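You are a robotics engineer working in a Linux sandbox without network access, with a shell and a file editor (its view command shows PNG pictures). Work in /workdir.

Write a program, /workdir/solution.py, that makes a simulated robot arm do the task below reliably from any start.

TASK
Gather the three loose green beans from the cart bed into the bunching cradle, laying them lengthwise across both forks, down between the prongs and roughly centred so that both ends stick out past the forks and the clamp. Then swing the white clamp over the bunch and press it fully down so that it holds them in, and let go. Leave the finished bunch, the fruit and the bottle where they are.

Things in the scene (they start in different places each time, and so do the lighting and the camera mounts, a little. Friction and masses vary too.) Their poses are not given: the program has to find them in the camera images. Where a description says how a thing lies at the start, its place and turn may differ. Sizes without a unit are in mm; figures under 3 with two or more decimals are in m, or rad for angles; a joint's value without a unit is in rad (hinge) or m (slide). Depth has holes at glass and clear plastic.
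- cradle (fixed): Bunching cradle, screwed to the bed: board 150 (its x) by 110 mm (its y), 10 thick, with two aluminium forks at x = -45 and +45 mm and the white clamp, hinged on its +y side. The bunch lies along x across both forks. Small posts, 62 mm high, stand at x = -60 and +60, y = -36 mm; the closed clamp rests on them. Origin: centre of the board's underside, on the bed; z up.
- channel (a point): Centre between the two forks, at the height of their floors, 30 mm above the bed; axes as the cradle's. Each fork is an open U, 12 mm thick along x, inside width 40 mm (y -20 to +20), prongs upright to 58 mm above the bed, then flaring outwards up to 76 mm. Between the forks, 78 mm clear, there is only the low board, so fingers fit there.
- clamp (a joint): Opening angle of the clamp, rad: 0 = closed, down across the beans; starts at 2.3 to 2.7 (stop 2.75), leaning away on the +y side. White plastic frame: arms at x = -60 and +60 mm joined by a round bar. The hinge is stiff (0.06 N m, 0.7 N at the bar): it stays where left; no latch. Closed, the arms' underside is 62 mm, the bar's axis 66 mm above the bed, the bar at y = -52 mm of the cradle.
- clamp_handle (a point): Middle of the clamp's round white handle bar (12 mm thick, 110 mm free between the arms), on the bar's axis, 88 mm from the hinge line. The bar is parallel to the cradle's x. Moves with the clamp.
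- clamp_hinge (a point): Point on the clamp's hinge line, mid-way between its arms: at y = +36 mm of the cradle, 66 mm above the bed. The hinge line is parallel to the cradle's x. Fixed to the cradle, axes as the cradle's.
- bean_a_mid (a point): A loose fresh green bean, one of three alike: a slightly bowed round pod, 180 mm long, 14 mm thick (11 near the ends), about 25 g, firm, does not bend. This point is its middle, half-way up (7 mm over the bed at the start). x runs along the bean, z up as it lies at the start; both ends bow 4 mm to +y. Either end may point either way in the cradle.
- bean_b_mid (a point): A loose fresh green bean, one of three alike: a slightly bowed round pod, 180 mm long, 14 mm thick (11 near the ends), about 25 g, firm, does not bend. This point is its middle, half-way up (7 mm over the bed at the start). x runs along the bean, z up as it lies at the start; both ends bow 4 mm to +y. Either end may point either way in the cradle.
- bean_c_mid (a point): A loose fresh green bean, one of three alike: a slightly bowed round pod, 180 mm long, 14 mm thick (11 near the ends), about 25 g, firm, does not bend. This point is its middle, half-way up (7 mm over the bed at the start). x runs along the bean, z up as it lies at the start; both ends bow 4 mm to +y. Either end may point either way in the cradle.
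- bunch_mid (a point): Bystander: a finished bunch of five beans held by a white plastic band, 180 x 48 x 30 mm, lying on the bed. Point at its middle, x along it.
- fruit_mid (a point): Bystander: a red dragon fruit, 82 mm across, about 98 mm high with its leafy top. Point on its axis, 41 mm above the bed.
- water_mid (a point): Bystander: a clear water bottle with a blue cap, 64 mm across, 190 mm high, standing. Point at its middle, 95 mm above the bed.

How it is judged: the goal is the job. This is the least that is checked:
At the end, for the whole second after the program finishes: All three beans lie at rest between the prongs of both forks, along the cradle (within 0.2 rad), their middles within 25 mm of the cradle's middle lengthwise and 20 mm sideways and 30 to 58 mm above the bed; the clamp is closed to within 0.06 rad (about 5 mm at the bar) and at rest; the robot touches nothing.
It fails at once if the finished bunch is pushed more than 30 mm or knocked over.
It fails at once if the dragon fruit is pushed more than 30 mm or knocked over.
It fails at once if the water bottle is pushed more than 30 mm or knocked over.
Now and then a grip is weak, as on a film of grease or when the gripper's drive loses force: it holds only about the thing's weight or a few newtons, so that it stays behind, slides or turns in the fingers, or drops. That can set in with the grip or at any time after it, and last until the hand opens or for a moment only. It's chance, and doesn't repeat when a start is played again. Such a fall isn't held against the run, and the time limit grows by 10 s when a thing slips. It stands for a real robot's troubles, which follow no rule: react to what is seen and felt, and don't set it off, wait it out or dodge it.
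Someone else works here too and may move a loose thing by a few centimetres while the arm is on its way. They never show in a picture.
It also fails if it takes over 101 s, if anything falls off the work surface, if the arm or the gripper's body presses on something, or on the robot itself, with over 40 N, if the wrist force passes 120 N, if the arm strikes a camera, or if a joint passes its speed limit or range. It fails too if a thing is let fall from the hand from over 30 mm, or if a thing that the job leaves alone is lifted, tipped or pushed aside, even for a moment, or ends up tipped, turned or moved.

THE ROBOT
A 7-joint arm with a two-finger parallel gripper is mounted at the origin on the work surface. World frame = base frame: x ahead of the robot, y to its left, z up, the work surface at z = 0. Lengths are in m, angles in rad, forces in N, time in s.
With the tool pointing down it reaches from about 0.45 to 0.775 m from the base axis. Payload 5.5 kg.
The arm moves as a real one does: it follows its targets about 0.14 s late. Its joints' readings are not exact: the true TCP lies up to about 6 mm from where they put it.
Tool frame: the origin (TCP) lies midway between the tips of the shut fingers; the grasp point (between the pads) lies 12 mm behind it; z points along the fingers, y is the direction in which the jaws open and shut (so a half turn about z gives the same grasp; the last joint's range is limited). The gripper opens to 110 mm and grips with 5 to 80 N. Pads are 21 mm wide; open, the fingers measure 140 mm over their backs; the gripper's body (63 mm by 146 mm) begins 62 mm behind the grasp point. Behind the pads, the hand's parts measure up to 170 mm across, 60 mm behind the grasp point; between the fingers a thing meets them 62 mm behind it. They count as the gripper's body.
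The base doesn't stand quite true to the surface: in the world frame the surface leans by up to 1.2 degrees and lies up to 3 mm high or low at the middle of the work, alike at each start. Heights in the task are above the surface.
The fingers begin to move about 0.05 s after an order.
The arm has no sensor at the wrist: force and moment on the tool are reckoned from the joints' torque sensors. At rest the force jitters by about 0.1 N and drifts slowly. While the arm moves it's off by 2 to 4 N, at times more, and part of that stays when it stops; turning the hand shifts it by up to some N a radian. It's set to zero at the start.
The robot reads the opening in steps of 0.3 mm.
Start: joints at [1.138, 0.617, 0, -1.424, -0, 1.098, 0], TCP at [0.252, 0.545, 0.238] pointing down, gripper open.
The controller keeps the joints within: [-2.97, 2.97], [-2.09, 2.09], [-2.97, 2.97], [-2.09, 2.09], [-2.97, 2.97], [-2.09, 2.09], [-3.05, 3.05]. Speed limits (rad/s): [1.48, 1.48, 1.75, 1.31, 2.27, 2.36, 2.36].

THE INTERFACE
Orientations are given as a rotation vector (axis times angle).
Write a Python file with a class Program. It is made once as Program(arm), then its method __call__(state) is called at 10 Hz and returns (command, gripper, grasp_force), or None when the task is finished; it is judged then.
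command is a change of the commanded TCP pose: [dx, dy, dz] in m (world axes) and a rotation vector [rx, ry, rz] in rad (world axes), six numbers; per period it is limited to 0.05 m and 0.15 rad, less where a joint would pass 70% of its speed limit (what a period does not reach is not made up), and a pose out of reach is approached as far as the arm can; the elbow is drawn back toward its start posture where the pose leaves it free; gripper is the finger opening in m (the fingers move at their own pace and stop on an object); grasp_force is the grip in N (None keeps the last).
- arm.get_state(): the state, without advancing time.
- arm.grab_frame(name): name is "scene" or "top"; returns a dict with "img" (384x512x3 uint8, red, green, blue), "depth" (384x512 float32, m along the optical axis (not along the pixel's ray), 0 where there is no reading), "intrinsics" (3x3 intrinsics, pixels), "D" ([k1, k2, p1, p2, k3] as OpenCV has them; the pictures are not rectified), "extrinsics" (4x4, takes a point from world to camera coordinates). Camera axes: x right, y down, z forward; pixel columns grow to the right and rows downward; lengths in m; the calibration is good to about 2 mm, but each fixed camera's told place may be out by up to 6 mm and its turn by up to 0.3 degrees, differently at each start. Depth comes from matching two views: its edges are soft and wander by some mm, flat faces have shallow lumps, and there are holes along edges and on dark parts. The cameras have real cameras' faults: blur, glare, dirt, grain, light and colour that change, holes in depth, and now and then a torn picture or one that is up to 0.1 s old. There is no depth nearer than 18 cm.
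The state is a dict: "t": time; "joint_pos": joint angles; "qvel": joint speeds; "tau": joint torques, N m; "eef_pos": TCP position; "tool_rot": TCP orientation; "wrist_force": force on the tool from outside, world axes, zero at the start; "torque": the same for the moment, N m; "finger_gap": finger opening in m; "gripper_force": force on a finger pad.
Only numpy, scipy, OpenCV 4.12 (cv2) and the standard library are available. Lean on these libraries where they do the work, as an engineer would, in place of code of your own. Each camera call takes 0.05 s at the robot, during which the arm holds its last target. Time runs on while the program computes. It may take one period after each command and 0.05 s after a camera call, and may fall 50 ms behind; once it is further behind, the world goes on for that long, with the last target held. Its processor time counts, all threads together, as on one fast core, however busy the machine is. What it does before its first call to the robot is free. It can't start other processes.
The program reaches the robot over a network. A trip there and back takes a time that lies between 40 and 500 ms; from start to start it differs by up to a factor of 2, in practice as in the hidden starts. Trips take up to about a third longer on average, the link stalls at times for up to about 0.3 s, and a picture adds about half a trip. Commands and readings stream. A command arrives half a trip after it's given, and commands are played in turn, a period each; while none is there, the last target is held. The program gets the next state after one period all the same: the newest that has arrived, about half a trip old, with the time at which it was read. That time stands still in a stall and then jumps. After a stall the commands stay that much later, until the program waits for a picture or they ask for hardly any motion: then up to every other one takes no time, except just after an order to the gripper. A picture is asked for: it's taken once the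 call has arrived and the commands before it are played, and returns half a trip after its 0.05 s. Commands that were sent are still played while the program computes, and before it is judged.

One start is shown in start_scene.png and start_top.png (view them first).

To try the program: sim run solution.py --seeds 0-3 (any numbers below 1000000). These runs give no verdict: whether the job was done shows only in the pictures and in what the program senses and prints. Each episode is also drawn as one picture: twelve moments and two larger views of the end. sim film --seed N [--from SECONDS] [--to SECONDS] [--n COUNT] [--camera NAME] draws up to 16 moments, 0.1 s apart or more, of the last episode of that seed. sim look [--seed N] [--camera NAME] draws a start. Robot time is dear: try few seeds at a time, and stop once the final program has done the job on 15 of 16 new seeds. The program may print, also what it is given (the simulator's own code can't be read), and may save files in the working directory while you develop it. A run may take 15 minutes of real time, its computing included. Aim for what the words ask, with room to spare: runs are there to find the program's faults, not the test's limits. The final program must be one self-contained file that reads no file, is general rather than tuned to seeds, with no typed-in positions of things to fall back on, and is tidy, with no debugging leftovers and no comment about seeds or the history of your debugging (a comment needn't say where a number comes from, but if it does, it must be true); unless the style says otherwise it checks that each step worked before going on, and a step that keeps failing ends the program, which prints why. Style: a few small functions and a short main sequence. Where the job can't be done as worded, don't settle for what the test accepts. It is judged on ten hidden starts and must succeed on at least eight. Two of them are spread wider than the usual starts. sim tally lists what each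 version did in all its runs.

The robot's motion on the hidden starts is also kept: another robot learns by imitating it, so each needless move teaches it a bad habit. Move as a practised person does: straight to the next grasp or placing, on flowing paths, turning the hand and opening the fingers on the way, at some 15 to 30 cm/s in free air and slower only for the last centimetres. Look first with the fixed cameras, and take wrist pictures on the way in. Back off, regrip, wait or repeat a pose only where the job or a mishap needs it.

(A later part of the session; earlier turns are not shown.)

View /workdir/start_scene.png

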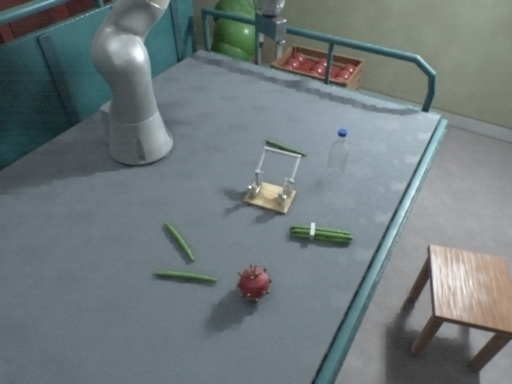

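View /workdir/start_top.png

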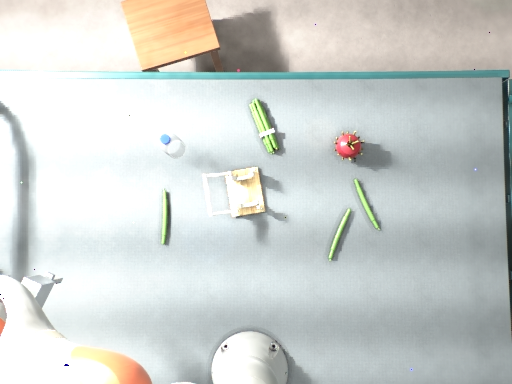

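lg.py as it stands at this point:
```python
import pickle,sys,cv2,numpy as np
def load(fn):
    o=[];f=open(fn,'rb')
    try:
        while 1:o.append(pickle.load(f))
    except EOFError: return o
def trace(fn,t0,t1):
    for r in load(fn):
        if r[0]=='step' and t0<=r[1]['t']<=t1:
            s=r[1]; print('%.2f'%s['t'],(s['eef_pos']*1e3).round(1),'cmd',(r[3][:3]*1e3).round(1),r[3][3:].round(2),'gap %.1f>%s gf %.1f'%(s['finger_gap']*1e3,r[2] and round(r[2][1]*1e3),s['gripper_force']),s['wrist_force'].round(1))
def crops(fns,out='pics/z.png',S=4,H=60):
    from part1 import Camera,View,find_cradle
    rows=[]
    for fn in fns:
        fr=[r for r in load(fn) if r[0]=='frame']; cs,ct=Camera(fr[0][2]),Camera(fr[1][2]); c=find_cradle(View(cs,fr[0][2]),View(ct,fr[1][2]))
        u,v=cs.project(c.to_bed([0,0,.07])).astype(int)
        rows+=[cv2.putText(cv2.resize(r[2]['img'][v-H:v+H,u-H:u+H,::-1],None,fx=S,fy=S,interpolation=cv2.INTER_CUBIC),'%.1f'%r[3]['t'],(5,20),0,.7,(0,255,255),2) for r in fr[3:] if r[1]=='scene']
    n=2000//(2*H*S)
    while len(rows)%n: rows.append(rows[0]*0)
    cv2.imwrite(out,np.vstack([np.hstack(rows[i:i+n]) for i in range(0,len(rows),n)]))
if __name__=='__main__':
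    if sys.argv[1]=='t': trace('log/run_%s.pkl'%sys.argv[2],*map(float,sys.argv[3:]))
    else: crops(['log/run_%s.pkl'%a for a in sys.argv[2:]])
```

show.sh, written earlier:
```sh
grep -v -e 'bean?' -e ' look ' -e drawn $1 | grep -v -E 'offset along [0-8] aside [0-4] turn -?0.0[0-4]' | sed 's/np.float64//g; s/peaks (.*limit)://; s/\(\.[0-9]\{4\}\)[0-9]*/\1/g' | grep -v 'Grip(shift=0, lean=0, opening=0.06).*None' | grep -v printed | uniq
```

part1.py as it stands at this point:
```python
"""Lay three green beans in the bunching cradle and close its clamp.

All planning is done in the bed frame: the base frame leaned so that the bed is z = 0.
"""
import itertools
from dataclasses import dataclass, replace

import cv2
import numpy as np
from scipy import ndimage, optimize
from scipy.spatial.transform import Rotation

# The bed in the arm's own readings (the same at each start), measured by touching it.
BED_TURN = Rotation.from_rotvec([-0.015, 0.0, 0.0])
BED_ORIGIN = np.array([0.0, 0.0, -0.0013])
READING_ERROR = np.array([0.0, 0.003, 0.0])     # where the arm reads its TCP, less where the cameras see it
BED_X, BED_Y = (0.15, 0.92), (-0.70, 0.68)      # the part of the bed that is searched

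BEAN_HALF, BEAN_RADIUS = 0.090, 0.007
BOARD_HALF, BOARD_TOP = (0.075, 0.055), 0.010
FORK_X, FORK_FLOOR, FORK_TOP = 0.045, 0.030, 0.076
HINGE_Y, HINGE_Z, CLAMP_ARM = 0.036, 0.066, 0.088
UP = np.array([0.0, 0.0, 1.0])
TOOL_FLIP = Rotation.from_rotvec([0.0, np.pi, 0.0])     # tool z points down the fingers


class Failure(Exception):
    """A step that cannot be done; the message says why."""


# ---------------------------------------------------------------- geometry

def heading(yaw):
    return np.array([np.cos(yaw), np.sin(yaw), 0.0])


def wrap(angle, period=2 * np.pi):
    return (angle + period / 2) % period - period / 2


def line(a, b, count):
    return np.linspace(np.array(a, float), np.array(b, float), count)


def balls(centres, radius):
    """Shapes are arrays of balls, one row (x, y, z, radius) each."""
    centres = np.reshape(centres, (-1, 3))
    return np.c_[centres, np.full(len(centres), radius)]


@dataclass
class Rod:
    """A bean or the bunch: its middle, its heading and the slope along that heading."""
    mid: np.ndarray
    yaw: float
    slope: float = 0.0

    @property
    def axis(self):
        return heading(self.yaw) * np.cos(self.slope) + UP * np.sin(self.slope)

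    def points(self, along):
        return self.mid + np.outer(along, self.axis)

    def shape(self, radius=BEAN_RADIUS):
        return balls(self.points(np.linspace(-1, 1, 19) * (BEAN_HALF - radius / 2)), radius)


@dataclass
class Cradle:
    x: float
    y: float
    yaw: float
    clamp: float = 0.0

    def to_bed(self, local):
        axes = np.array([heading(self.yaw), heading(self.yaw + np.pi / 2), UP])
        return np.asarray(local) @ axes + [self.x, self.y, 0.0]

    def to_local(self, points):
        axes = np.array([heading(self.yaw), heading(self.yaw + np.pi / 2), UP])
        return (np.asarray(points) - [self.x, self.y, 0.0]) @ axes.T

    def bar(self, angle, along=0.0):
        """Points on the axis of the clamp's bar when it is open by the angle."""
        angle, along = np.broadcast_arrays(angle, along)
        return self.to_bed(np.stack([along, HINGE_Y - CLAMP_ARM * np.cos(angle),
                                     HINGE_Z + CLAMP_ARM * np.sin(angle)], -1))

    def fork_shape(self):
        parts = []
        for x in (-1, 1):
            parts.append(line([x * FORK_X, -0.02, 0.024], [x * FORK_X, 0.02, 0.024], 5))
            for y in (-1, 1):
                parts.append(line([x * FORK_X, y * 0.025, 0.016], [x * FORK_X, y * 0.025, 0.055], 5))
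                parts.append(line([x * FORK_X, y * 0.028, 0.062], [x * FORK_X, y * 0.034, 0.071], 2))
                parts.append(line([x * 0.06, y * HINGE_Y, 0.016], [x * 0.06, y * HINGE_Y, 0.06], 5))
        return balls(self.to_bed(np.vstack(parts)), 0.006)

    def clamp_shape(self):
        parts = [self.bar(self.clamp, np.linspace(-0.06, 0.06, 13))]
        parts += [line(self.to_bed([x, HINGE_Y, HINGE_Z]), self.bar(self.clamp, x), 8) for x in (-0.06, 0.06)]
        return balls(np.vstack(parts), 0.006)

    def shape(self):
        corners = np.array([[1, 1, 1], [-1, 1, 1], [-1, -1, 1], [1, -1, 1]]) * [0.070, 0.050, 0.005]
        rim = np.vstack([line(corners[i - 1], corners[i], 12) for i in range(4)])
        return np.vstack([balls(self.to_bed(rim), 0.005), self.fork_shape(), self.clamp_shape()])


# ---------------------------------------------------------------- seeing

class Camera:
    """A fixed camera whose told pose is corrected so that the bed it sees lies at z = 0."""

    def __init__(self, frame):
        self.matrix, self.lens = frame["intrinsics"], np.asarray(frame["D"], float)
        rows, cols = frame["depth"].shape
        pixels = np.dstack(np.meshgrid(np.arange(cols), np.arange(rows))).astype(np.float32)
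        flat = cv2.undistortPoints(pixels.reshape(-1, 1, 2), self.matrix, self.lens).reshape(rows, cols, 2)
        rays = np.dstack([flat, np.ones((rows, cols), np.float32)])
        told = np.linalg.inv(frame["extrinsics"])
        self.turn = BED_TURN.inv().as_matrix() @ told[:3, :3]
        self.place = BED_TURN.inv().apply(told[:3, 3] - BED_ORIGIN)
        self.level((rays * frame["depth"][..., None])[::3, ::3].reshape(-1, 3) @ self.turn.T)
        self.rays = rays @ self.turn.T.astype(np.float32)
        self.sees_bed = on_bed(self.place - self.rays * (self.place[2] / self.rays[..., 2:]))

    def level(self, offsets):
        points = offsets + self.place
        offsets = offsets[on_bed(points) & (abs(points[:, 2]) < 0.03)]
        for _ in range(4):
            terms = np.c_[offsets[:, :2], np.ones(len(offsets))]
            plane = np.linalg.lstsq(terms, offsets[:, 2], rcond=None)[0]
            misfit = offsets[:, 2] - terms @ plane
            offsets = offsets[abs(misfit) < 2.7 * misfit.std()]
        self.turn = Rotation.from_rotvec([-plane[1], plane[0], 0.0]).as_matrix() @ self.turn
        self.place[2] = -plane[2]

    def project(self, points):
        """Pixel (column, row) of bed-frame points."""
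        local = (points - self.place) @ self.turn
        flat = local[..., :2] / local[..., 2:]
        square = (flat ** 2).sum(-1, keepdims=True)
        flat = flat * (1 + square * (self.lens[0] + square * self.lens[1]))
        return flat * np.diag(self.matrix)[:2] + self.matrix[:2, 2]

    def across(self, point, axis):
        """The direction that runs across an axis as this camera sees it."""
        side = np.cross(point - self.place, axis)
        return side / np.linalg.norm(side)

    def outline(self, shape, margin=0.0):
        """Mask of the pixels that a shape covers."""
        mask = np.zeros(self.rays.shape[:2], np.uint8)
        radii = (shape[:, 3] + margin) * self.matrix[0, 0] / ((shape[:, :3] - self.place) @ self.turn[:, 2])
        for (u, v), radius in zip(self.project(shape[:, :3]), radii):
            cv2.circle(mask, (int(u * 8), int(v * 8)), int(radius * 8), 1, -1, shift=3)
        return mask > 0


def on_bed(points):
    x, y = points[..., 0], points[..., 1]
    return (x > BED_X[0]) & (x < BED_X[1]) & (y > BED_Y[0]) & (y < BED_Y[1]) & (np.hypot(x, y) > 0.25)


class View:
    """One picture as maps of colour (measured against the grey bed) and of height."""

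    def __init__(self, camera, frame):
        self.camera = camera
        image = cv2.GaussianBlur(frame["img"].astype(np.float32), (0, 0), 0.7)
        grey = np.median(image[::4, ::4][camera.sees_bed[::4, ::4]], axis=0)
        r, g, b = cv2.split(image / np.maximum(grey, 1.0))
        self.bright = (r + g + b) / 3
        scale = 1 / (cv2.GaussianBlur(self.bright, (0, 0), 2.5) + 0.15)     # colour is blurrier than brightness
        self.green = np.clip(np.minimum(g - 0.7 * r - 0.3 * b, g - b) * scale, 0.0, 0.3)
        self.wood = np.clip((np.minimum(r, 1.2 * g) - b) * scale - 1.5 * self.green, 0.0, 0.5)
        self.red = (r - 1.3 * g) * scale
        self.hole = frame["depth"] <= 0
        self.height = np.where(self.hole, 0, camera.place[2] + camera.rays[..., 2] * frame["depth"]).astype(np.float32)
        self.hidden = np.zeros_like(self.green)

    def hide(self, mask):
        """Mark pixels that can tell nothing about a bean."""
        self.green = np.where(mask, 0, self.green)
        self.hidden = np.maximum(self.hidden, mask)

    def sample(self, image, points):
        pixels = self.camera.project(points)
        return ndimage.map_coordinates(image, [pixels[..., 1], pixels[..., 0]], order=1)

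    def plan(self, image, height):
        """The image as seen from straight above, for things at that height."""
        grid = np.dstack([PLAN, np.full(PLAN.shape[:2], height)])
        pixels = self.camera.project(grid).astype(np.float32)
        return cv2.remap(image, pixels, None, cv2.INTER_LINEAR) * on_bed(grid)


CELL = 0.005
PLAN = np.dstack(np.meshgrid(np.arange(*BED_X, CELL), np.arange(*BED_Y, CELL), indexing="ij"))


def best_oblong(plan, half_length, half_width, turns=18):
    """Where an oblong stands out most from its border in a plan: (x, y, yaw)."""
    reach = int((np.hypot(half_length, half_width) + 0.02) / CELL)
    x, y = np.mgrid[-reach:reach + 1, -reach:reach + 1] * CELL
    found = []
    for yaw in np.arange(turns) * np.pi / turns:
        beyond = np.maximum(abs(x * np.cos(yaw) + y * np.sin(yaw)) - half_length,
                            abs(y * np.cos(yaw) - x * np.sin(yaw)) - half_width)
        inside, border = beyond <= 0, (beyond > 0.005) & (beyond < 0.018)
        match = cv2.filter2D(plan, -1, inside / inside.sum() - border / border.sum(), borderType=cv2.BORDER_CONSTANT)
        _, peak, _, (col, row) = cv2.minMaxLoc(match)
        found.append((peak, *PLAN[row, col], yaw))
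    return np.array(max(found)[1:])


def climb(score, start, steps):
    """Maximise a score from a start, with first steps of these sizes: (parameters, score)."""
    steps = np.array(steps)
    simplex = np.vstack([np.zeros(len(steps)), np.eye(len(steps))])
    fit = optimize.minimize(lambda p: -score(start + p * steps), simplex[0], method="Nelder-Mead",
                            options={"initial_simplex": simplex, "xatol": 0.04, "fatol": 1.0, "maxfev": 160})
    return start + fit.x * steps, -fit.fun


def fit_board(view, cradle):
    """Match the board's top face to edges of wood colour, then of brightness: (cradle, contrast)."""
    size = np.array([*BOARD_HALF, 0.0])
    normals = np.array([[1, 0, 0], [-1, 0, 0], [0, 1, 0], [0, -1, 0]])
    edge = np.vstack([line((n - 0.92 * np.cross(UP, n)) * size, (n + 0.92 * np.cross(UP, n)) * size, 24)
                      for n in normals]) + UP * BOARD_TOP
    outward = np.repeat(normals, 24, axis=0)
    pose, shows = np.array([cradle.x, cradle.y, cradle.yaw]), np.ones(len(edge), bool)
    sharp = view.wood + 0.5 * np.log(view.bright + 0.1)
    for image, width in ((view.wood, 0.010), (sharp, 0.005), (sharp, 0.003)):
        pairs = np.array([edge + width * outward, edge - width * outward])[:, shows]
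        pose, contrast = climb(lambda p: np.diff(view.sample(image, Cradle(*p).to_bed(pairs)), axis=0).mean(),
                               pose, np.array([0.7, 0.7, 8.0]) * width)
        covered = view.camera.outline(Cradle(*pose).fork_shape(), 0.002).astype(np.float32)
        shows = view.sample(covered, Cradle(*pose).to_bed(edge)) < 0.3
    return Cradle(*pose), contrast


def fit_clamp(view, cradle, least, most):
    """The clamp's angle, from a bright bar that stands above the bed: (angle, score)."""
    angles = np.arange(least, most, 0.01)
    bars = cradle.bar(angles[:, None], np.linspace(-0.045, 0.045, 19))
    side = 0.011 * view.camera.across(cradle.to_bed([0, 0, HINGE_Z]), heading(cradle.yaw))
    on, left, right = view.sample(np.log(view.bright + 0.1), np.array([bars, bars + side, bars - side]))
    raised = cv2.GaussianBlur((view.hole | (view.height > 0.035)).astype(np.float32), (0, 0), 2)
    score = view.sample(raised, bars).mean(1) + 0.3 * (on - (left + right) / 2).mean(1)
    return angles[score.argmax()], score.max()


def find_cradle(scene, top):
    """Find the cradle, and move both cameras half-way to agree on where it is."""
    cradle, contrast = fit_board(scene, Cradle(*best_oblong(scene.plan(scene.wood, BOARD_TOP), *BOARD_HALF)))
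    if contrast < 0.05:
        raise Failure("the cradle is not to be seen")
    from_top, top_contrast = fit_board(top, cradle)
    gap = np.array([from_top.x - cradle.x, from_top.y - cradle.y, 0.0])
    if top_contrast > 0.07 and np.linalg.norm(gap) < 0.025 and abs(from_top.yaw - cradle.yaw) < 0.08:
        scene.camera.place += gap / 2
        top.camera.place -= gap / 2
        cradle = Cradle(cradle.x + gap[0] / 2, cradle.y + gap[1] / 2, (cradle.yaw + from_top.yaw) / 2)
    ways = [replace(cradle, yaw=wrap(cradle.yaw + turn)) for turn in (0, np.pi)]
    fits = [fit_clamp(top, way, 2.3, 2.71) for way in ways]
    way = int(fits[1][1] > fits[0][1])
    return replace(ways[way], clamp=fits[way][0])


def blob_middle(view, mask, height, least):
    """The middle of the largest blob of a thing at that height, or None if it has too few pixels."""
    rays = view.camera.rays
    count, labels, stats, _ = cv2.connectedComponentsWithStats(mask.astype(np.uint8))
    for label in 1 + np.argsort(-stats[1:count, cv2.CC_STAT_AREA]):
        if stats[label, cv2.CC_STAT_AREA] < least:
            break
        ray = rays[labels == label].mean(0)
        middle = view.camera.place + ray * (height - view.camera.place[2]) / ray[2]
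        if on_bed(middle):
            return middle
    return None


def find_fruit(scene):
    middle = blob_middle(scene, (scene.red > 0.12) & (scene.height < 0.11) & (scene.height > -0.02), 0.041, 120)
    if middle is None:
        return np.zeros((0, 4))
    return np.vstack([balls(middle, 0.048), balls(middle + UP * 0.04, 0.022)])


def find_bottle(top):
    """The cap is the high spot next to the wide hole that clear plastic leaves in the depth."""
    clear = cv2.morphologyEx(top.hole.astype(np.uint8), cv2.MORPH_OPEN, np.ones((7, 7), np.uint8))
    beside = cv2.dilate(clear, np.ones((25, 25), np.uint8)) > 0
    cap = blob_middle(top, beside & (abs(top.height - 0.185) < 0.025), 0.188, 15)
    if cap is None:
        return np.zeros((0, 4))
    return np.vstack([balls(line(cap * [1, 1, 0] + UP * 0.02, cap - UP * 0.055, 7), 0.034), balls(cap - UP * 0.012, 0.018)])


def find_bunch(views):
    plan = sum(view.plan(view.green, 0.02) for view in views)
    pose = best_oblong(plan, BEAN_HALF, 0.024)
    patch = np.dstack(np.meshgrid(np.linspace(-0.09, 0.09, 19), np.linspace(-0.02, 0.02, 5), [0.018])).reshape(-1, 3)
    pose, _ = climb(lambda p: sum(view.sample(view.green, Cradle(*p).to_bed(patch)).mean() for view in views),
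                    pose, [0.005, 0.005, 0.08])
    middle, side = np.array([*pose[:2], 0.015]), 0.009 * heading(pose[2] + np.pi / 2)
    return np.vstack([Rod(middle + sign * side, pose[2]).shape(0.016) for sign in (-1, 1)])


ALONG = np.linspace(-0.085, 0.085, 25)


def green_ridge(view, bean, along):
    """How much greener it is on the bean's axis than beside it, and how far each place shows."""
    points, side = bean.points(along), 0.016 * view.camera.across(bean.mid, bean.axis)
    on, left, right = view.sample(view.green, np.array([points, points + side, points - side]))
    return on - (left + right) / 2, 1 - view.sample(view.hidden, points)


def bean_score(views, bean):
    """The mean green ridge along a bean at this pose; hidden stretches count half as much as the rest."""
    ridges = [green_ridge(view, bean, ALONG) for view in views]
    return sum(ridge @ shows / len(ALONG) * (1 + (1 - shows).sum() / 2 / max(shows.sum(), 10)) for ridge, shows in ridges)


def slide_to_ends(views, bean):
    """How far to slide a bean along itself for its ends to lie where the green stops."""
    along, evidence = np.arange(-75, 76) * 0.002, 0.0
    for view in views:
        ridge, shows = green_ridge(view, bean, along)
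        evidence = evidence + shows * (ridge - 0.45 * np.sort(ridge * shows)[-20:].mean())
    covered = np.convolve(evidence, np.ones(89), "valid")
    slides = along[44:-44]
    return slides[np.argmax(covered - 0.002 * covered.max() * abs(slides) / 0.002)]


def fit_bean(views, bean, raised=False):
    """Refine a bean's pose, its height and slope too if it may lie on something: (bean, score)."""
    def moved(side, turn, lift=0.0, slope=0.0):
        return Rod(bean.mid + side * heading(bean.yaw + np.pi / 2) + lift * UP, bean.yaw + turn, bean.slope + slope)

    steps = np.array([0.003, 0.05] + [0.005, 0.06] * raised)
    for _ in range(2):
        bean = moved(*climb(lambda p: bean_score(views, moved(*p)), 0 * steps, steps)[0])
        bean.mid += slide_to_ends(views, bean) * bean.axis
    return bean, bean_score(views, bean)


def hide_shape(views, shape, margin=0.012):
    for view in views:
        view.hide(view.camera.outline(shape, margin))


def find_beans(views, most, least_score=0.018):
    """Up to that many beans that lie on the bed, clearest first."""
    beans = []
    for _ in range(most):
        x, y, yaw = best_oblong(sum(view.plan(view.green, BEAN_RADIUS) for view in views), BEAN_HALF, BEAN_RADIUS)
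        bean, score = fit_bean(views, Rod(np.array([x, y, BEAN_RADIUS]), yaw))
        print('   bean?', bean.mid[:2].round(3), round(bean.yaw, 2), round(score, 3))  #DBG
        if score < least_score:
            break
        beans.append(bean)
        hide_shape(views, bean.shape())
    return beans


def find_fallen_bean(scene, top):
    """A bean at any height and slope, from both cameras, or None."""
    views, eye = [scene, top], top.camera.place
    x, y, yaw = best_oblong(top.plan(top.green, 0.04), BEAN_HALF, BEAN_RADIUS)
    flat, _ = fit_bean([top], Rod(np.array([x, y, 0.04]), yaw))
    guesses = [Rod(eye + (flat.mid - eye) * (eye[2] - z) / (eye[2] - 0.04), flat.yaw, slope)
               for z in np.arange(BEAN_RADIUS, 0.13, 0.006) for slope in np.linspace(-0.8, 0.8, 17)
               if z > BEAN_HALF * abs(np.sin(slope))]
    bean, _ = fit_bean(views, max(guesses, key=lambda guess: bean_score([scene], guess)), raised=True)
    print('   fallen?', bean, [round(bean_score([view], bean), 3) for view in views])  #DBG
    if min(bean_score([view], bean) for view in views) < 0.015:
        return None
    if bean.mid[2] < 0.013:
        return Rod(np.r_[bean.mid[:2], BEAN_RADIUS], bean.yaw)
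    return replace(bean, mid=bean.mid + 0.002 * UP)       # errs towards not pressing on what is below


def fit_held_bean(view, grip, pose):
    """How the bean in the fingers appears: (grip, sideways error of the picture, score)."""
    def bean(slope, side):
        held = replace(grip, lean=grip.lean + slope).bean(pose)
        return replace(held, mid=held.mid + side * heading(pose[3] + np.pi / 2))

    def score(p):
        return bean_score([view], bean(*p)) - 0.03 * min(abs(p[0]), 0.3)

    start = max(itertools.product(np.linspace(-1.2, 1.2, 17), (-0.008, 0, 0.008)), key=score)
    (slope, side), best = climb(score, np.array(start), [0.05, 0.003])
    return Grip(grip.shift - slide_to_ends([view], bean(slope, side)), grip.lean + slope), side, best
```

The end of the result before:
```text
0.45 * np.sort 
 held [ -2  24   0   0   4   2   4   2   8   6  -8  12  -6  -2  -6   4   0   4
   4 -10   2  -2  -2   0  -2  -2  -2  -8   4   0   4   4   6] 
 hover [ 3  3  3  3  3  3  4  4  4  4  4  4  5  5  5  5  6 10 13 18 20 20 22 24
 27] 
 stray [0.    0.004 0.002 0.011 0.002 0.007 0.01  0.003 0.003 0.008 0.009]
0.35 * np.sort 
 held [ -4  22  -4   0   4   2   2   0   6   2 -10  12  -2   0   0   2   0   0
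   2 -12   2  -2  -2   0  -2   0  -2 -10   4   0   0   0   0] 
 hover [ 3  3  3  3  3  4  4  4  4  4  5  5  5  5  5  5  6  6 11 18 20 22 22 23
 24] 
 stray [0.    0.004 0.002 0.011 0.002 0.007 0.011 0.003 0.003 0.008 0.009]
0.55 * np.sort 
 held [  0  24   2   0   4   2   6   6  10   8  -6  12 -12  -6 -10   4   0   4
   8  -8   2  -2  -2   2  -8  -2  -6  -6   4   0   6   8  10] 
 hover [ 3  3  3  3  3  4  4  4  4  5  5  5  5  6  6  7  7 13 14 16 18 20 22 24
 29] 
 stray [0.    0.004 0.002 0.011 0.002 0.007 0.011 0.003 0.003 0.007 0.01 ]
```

```bash
cd /workdir; sed -i 's/0.45 \* np.sort/0.38 * np.sort/' part1.py; cat > inject.py <<'E'


_lay, _play = Job.lay, Robot.play
def _bad_lay(self, grip, origin):
    robot, c = self.robot, self.target
    todo = PLAN_OF.get(self.laid)
    if not todo: return (yield from _lay(self, grip, origin))
    what = todo.pop(0); print('INJECT', what)
    if what == 'lift':
        yield from robot.move([origin + [0, 0, .012, 0, 0]]); yield from robot.release()
        yield from robot.move([origin + [0.02, 0.02, .07, 0, 0]]); return False
    if what == 'air':
        pose = slot_pose(c, self.laid, grip, robot.pose[3]); n = [0]
        def stop():
            n[0] += 1
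            if n[0] == 6: robot.opening = .03
            return n[0] > 8
        yield from robot.move(self.route(np.r_[pose[:2], LOOK_HEIGHT, pose[3:]], grip), stop); return False
    x, y, z, turn = what
    pose = grip.pose(facing(Rod(c.to_bed([x, y, z]), c.yaw + turn), robot.pose[3]))
    yield from robot.move([*self.route(above(pose, .125), grip), pose], gently=.02); yield from robot.release()
    yield from robot.wait(lambda: False, 3); yield from robot.move([above(pose, .125)])
    return False
Job.lay = _bad_lay
def _bad_play(self, poses, stop=None):
    if self.force == BAR_FORCE and self.opening == 0 and CLAMP_FAIL:
        k = CLAMP_FAIL.pop(); print('INJECT clamp'); yield from _play(self, poses[:int(len(poses) * k)]); yield from self.wait(lambda: False, 3); return False
    return (yield from _play(self, poses, stop))
Robot.play = _bad_play
E
mk(){ cat part1.py part2.py > $1; echo "PLAN_OF = $2; CLAMP_FAIL = $3" >> $1; cat inject.py logtail.py >> $1; }
mk i1.py "{0:['lift'],1:[(0,0,.058,0)],2:[(0,0,.088,0.9)]}" "[.5]"
mk i2.py "{0:[(0,-.052,.03,0)],1:[(0,.04,.09,0)]}" "[.75]"
mk i3.py "{1:['air']}" "[]"
(sim run i1.py --seeds 13; sim run i2.py --seeds 14; sim run i3.py --seeds 15) > out.txt; sh show.sh out.txt; grep drawn out.txt
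```

```text
seed 13: ran (70.72 s, 2.13 s of it while the program computed)
   {'wrist_N': 17.17, 'joint_speed': 0.51}; upsets: ['bean_a was moved 32 mm at 10.1 s']
    /workdir/log/run_2354403072.pkl
       Cradle(x=(0.6426), y=(0.0400), yaw=(-0.1680), clamp=(2.3199))
    INJECT lift
    A bean was missed or slipped; looking for it.
       held shift 0.0 slope 0.095 side -0.0 score 0.053 0.0135
       offset along 26 aside 17 turn 0.00
    INJECT (0, 0, 0.058, 0)
    A bean was missed or slipped; looking for it.
       fallen? Rod(mid=array([0.7683, 0.2858, 0.0558 ]), yaw=(2.1420), slope=(-0.6289)) [np.float32(0.002), np.float32(0.022)]
    INJECT (0, 0, 0.088, 0.9)
    A bean was missed or slipped; looking for it.
       fallen? Rod(mid=array([0.6300, 0.1317 , 0.0265]), yaw=(2.0698), slope=(-0.4067)) [np.float32(0.125), np.float32(0.241)]
       Grip(shift=0.025, lean=0.3, opening=0.06) [0.619 0.152 0.017 2.07  0.707] [0.551 0.277 0.006 2.07  0.3  ]
       offset along 0 aside 4 turn 0.07
       Grip(shift=0.025, lean=0.3, opening=0.06) [0.619 0.152 0.017 2.07  0.707] [0.551 0.277 0.006 2.07  0.3  ]
    A bean was missed or slipped; looking for it.
       fallen? Rod(mid=array([0.6283, 0.1338, 0.0184 ]), yaw=(2.0818), slope=(-0.4683)) [np.float32(0.125), np.float32(0.238)]
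       Grip(shift=0, lean=0.2, opening=0.06) [0.628 0.134 0.018 2.082 0.668] None
       offset along 6 aside 4 turn 0.11
       Grip(shift=0, lean=0.2, opening=0.06) [0.628 0.134 0.018 2.082 0.668] None
    A bean was missed or slipped; looking for it.
       fallen? Rod(mid=array([ 0.6317,  0.1328, -0.0020]), yaw=(2.0647), slope=(-0.6503)) [np.float32(0.139), np.float32(0.221)]
       Grip(shift=0.025, lean=0.6, opening=0.06) [0.62  0.155 0.008 2.065 0.6  ] [0.554 0.278 0.008 2.065 0.6  ]
       offset along 9 aside 1 turn 0.15
       Grip(shift=0.05, lean=0.6, opening=0.06) [0.607 0.165 0.008 2.212 0.6  ] [0.511 0.293 0.008 2.212 0.6  ]
       offset along 2 aside 15 turn -0.03
       held shift 4.0 slope 0.023 side 0.2 score 0.051 0.0135
       swing (0, 0) -0.02
    INJECT clamp
       pressed False 0.0117 [ 3.8  2.7 -0.3] TRUE side -2.0 used -1.8
       closed? 1.2399 0.9536
       swing (0, 0) -0.02
       pressed True 0.0117 [  2.8 -12.3  15. ] TRUE side -0.7 used -1.8
       closed? 0.0899 1.1017
    Done: three beans lie in the cradle and the clamp is closed.
1 run
seed 14: ran (34.19 s, 1.31 s of it while the program computed)
   {'wrist_N': 16.78, 'joint_speed': 0.49}
    /workdir/log/run_2406222767.pkl
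       Cradle(x=(0.5055), y=(-0.1010), yaw=(0.2520), clamp=(2.5599))
    INJECT (0, -0.052, 0.03, 0)
    A bean was missed or slipped; looking for it.
       fallen? Rod(mid=array([ 0.5154, -0.1509,  0.0175]), yaw=(0.2611), slope=(-0.0533)) [np.float32(0.106), np.float32(0.242)]
       offset along 8 aside 8 turn -0.03
       held shift 14.0 slope 0.044 side 4.9 score 0.058 0.0135
       offset along 61 aside 18 turn 1.12
    INJECT (0, 0.04, 0.09, 0)
    A bean was missed or slipped; looking for it.
       fallen? Rod(mid=array([ 0.4890, -0.0652,  0.0846]), yaw=(0.2772), slope=(0.0059)) [np.float32(0.09), np.float32(0.219)]
       offset along 13 aside 12 turn -0.09
       offset along 30 aside 76 turn 0.03
       held shift -2.0 slope 0.002 side -4.6 score 0.064 0.0114
    Stopped: there is no room to grip a bean without touching something else
1 run
seed 15: ran (33.67 s, 0.83 s of it while the program computed)
   {'wrist_N': 19.21, 'joint_speed': 0.54}
    /workdir/log/run_2431748533.pkl
       Cradle(x=(0.6587), y=(0.0372), yaw=(-0.3160), clamp=(2.5499))
       Grip(shift=0, lean=0.2, opening=0.06) [0.639 0.267 0.005 2.149 0.2  ] None
       held shift 2.0 slope 0.000 side 2.3 score 0.042 0.0135
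    INJECT air
    A bean was missed or slipped; looking for it.
       held shift 4.0 slope -0.001 side -3.8 score 0.054 0.0135
       held shift 2.0 slope 0.001 side -6.5 score 0.046 0.0135
       swing (0, 0) -0.02
       pressed True 0.0114 [  0.5 -11.9  11. ] TRUE side -2.9 used -3.8
       closed? 0.0799 1.1145
    Done: three beans lie in the cradle and the clamp is closed.
1 run
seed 13 drawn, picture: /workdir/pics/film_40_13.png
seed 14 drawn, picture: /workdir/pics/film_41_14.png
seed 15 drawn, picture: /workdir/pics/film_42_15.png
```

```bash
cd /workdir; python3 lg.py c 2354403072; cp pics/z.png pics/z1.png;  python3 lg.py c 2406222767; cat out.txt | sed -n '/seed 14: ran/,/Stopped/p' | cut -c1-150
```

View /workdir/pics/z1.png

View /workdir/pics/z.png

```text
seed 14: ran (34.19 s, 1.31 s of it while the program computed)
  peaks (forces smoothed over 0.04 s; joint_speed as a share of its limit): {'wrist_N': 16.78, 'joint_speed': 0.49}
  printed:
    /workdir/log/run_2406222767.pkl
    0.1 look scene
    0.3 look top
       bean? [ 0.45  -0.304] 1.71 0.421
       bean? [ 0.592 -0.289] 1.31 0.425
       bean? [0.573 0.269] 0.62 0.359
       Cradle(x=np.float64(0.5055976443482375), y=np.float64(-0.10100930692665572), yaw=np.float64(0.25200634212259443), clamp=np.float64(2.5599999999
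       Grip(shift=0, lean=0, opening=0.06) [0.573 0.269 0.002 0.625 0.   ] None
    2.9 look scene
       bean? [ 0.59 -0.29] 1.32 0.142
       bean? [ 0.449 -0.305] 1.71 0.124
       bean? [0.574 0.271] 0.62 0.071
       offset along 1 aside 2 turn 0.00
       offset along 1 aside 1 turn -0.00
       offset along 2 aside 1 turn -0.01
       Grip(shift=0, lean=0, opening=0.06) [0.573 0.269 0.002 0.625 0.   ] None
    INJECT (0, -0.052, 0.03, 0)
    A bean was missed or slipped; looking for it.
    9.4 look scene
       bean? [ 0.505 -0.145] 0.23 0.116
    11.2 look scene
    11.4 look top
       fallen? Rod(mid=array([ 0.51549266, -0.15094826,  0.01756625]), yaw=np.float64(0.2611679919667355), slope=np.float64(-0.053373780192049136)) [n
       Grip(shift=0, lean=0, opening=0.06) [ 0.45  -0.304  0.002  1.708  0.   ] None
    13.3 look scene
       bean? [ 0.449 -0.305] 1.7 0.129
       bean? [ 0.59 -0.29] 1.32 0.136
       bean? [ 0.505 -0.145] 0.23 0.112
       offset along 1 aside 1 turn -0.01
       offset along 1 aside 2 turn 0.00
       offset along 8 aside 8 turn -0.03
       Grip(shift=0, lean=0, opening=0.06) [ 0.45  -0.304  0.002  1.708  0.   ] None
    16.9 look scene
       held shift 14.0 slope 0.044 side 4.9 score 0.058 0.013515000000000001
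       Grip(shift=0, lean=0, opening=0.06) [ 0.592 -0.289  0.002  1.314  0.   ] None
    20.1 look scene
       bean? [ 0.59 -0.29] 1.33 0.145
       bean? [ 0.578 -0.153] 1.38 0.024
       offset along 1 aside 2 turn 0.01
       offset along 61 aside 18 turn 1.12
       Grip(shift=0, lean=0, opening=0.06) [ 0.592 -0.289  0.002  1.314  0.   ] None
    INJECT (0, 0.04, 0.09, 0)
    A bean was missed or slipped; looking for it.
    25.6 look scene
       bean? [ 0.441 -0.004] 0.36 0.073
    27.4 look scene
    27.5 look top
       fallen? Rod(mid=array([ 0.48905427, -0.06527539,  0.08463164]), yaw=np.float64(0.27721129048231724), slope=np.float64(0.005939873348291021)) [n
       Grip(shift=0, lean=0, opening=0.06) [ 0.489 -0.065  0.082  0.277 -0.006] None
    29.4 look scene
       bean? [ 0.5   -0.142] 0.17 0.114
       bean? [ 0.44 -0.  ] 0.3 0.064
       offset along 13 aside 12 turn -0.09
       offset along 30 aside 76 turn 0.03
       Grip(shift=0, lean=0, opening=0.06) [ 0.489 -0.065  0.082  0.277 -0.006] None
    31.6 look scene
       held shift -2.0 slope 0.002 side -4.6 score 0.064 0.011475
    Stopped: there is no room to grip a bean without touching something else
```

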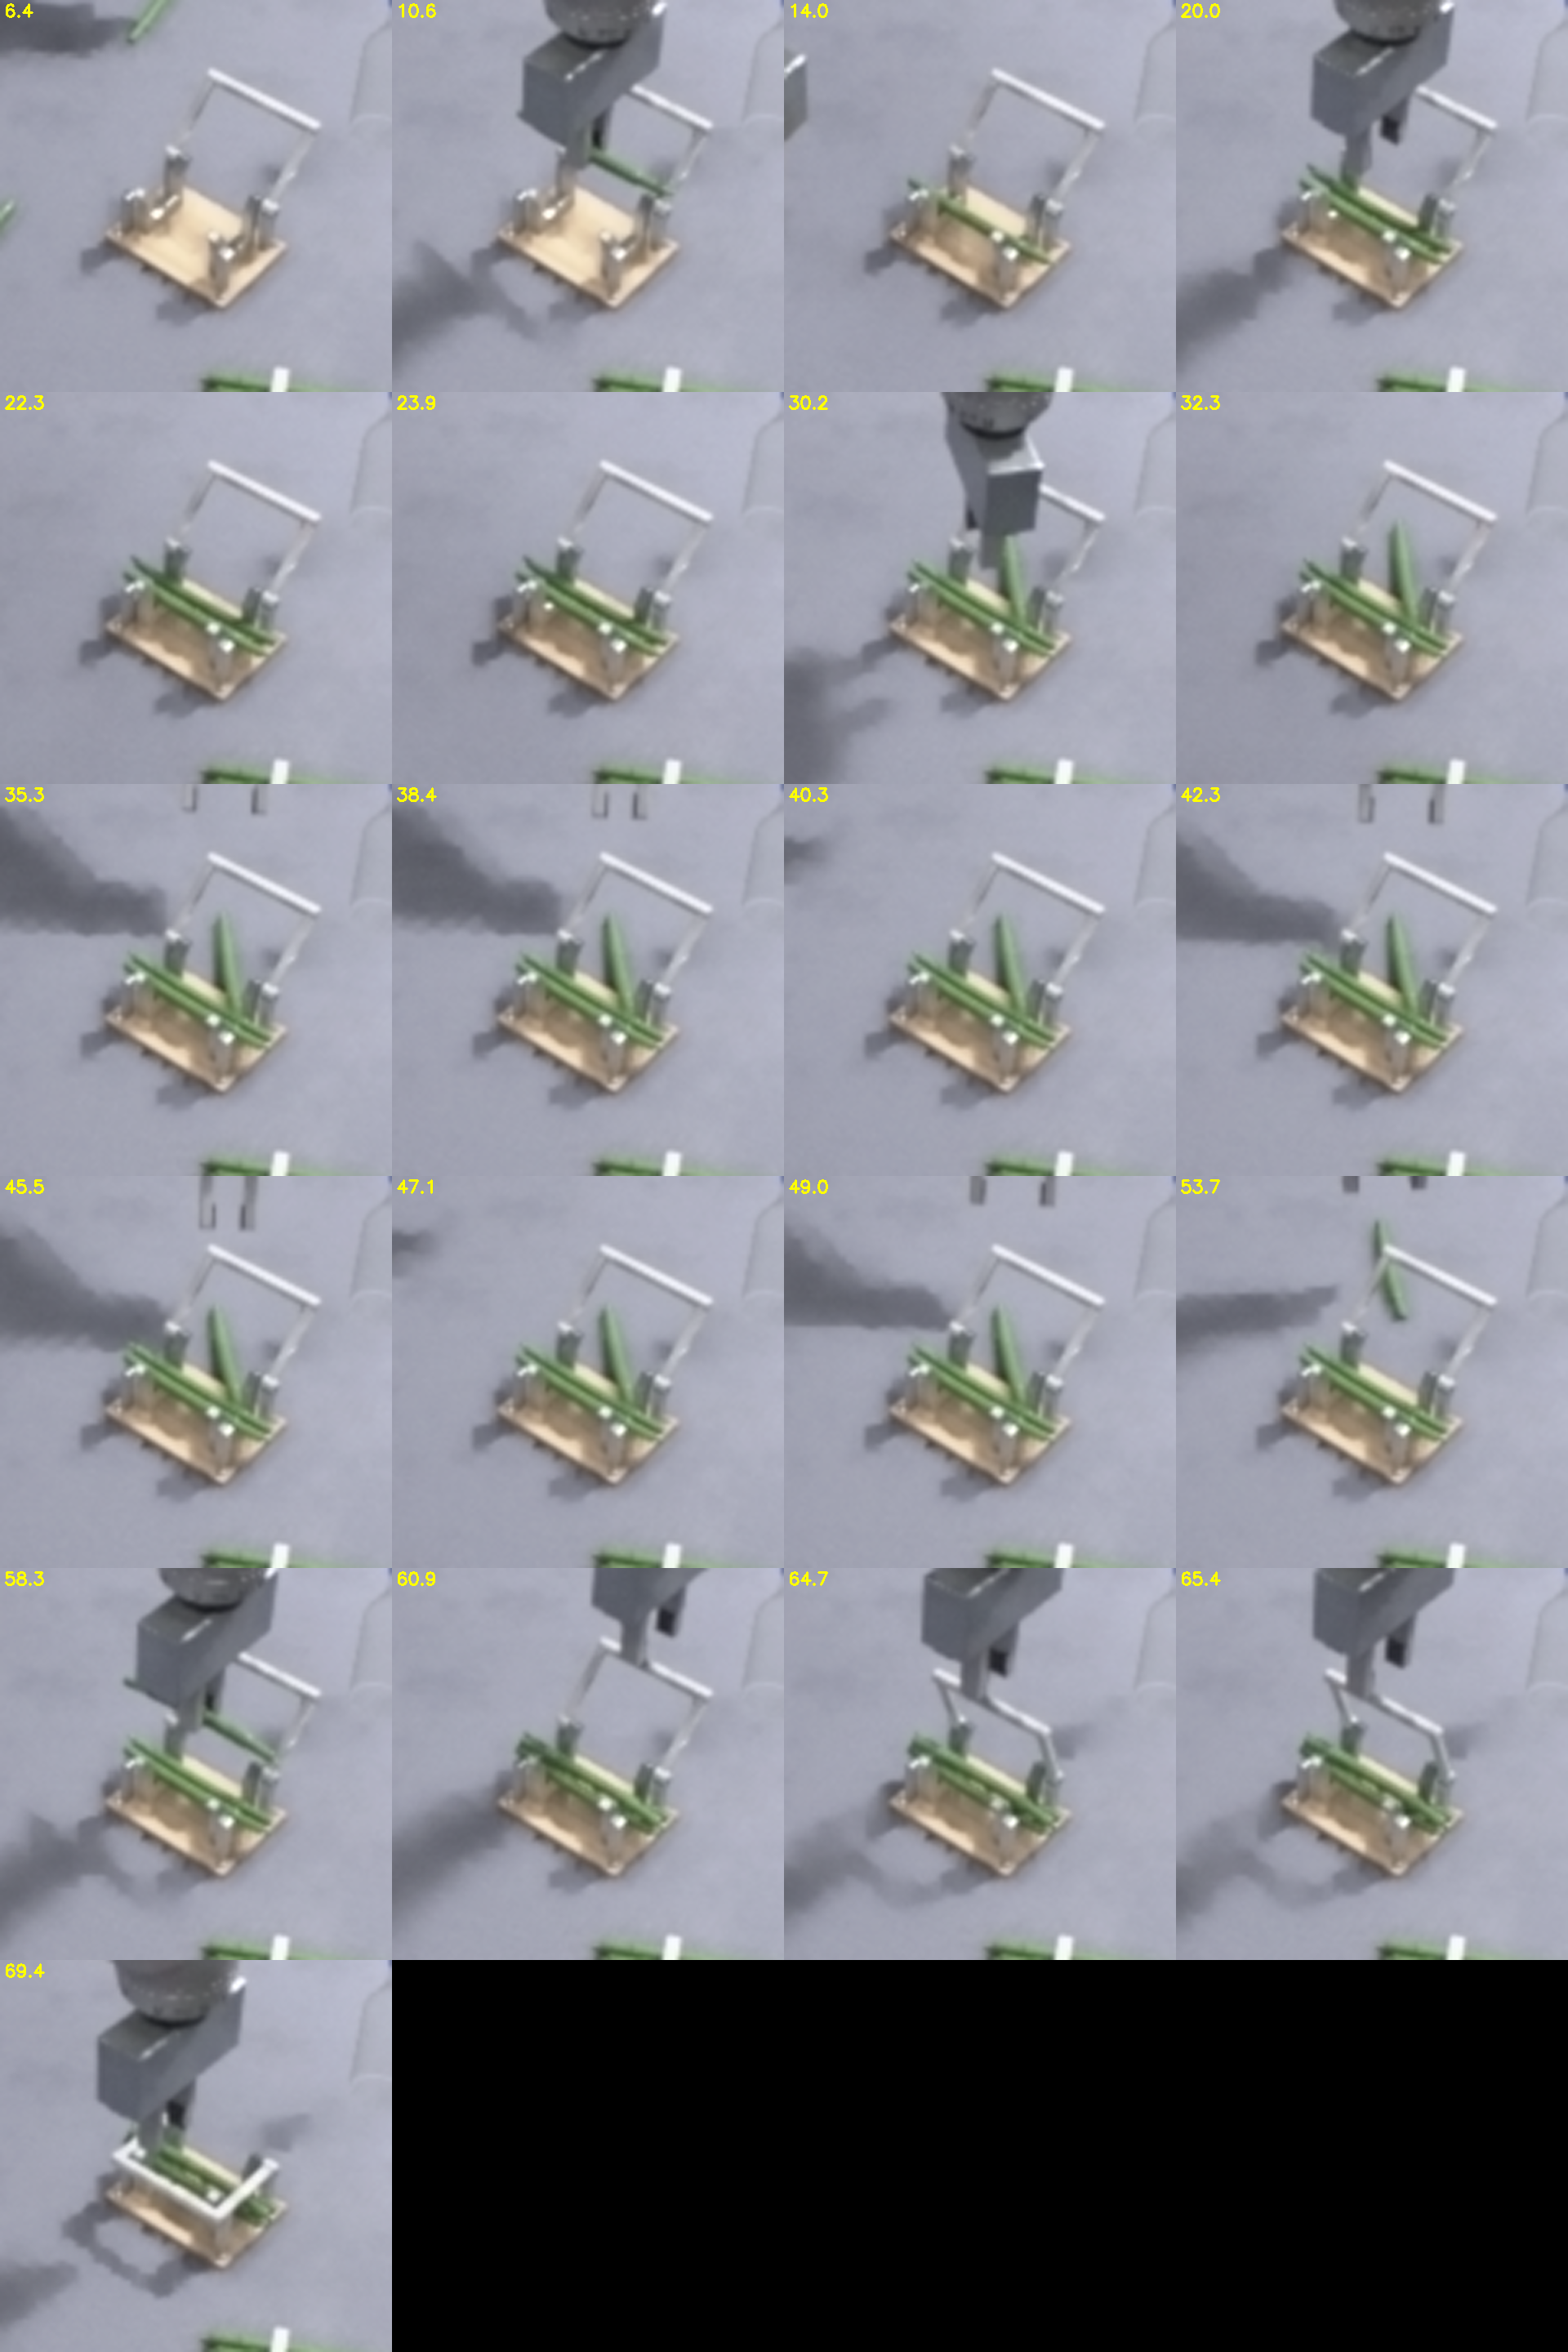

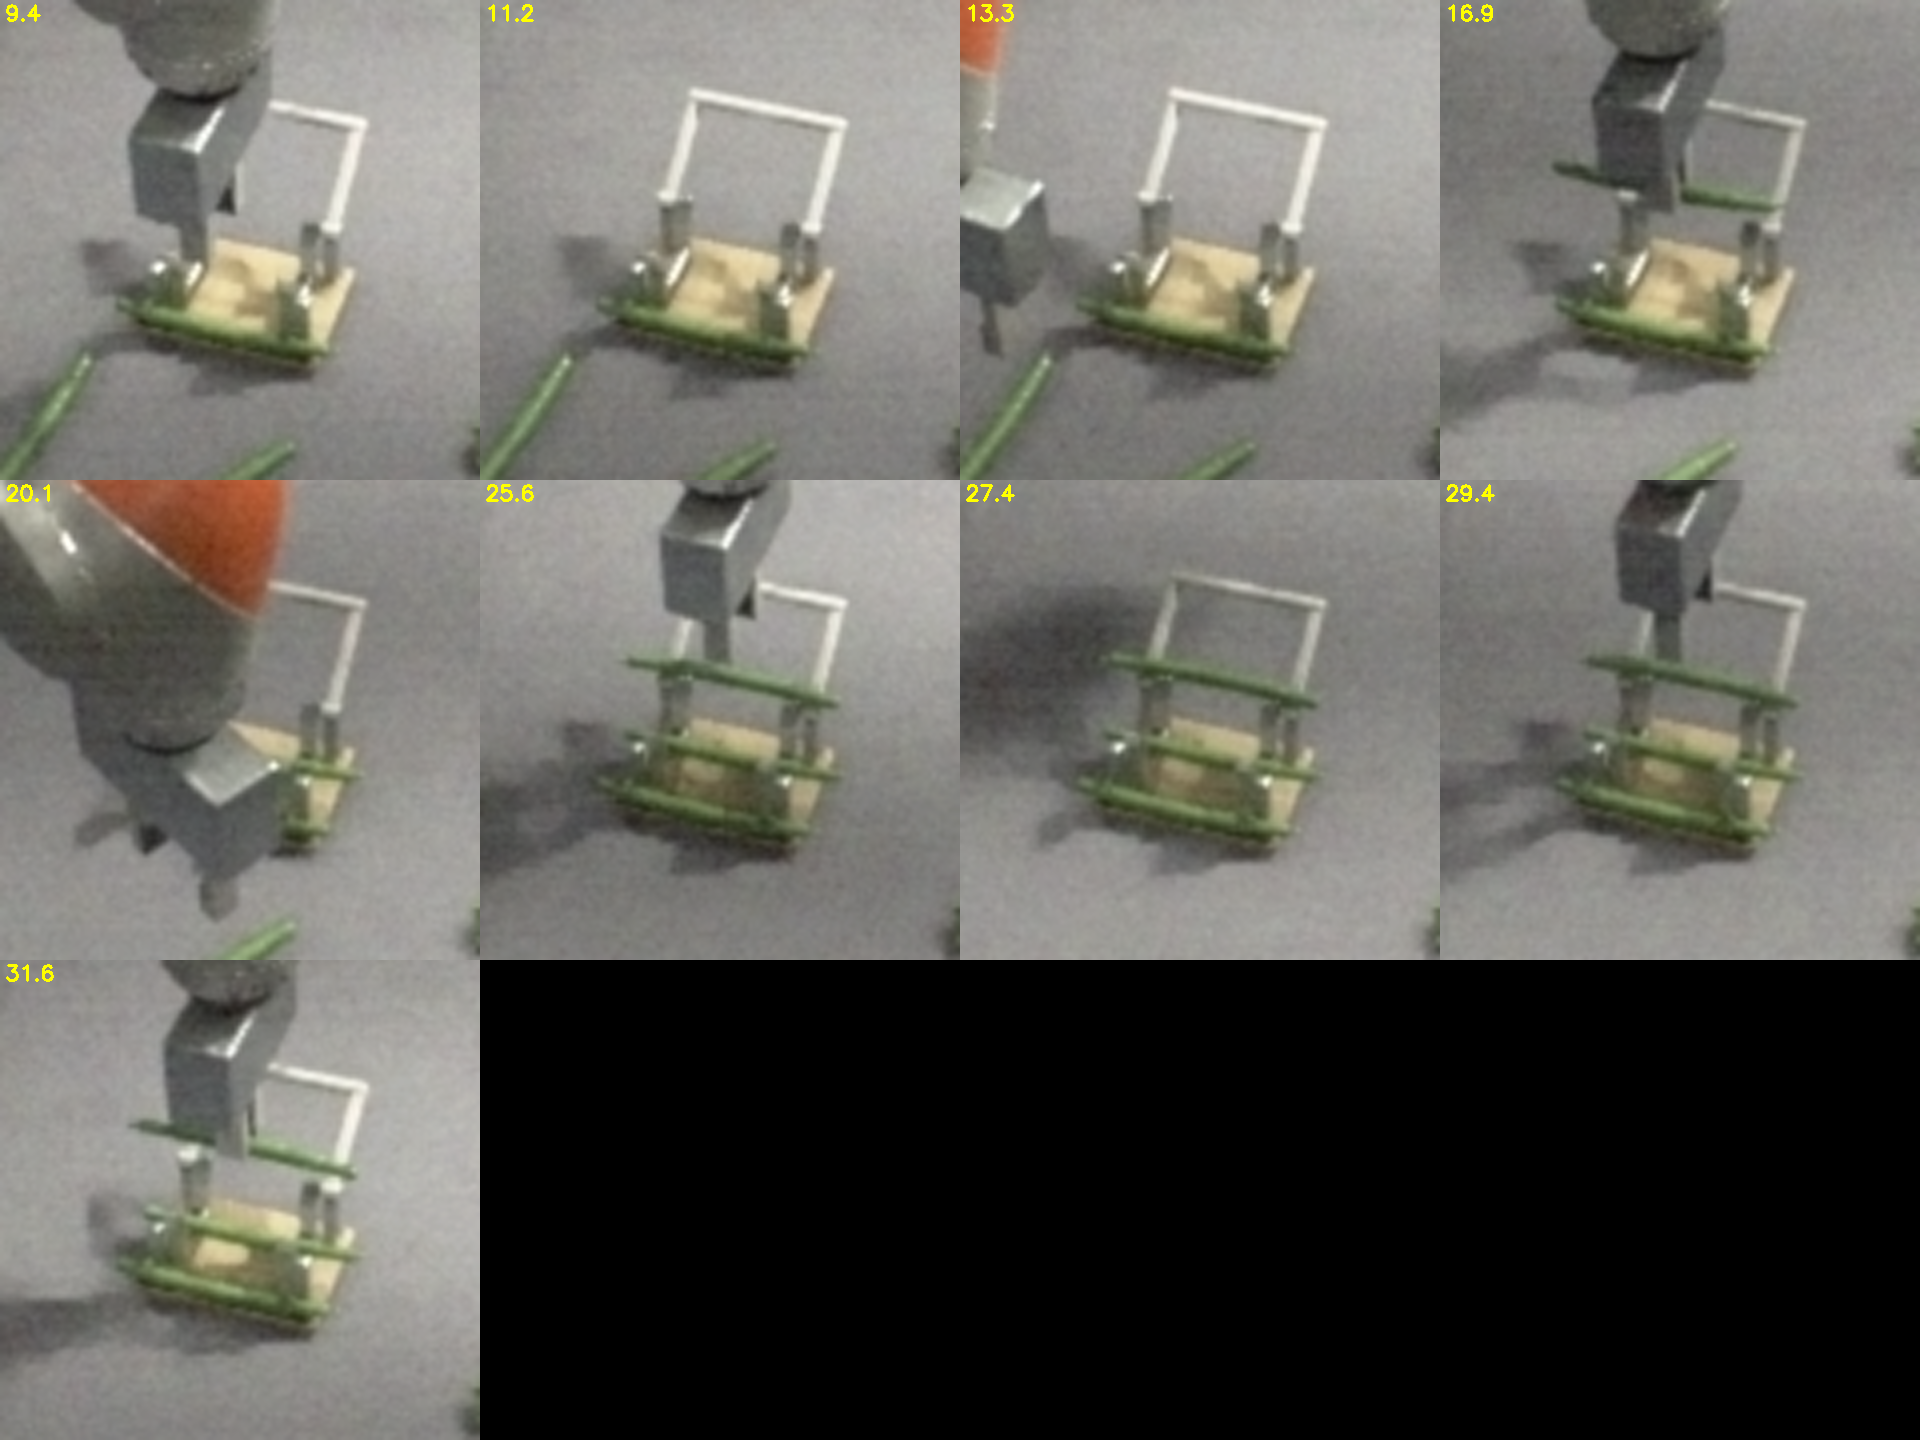

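```bash
cd /workdir; python3 - <<'E'
from lg import *
import glob
def pre(f):
    a=f['img'].astype(np.float32).mean(2); a=cv2.GaussianBlur(a,(0,0),1); return a-cv2.GaussianBlur(a,(0,0),4)
N=0;bad=[]
sets=[[r[2] for r in load(fn) if r[0]=='frame' and r[1]=='scene'] for fn in glob.glob('log/run_*')]+[pickle.load(open(fn,'rb'))[1][1::2] for fn in glob.glob('data/cap*')]
for k,fr in enumerate(sets):
    P=[pre(f) for f in fr]; ref=np.median(P,0)
    for i,p in enumerate(P):
        N+=1; sh=[]
        for v in range(72,384-24,24):
            m=cv2.matchTemplate(p[v-4:v+28,310:512],ref[v:v+24,330:492],cv2.TM_CCOEFF_NORMED); _,mx,_,l=cv2.minMaxLoc(m); sh.append((l[0]-20,l[1]-4) if mx>.6 else (0,0))
        if np.abs(sh).max()>0: print(k,i,sh); bad.append(fr[i]['img'][:,:,::-1])
print(N)
if bad: cv2.imwrite('pics/z.png',np.hstack(bad[:4]))
E
```

```text
248
```

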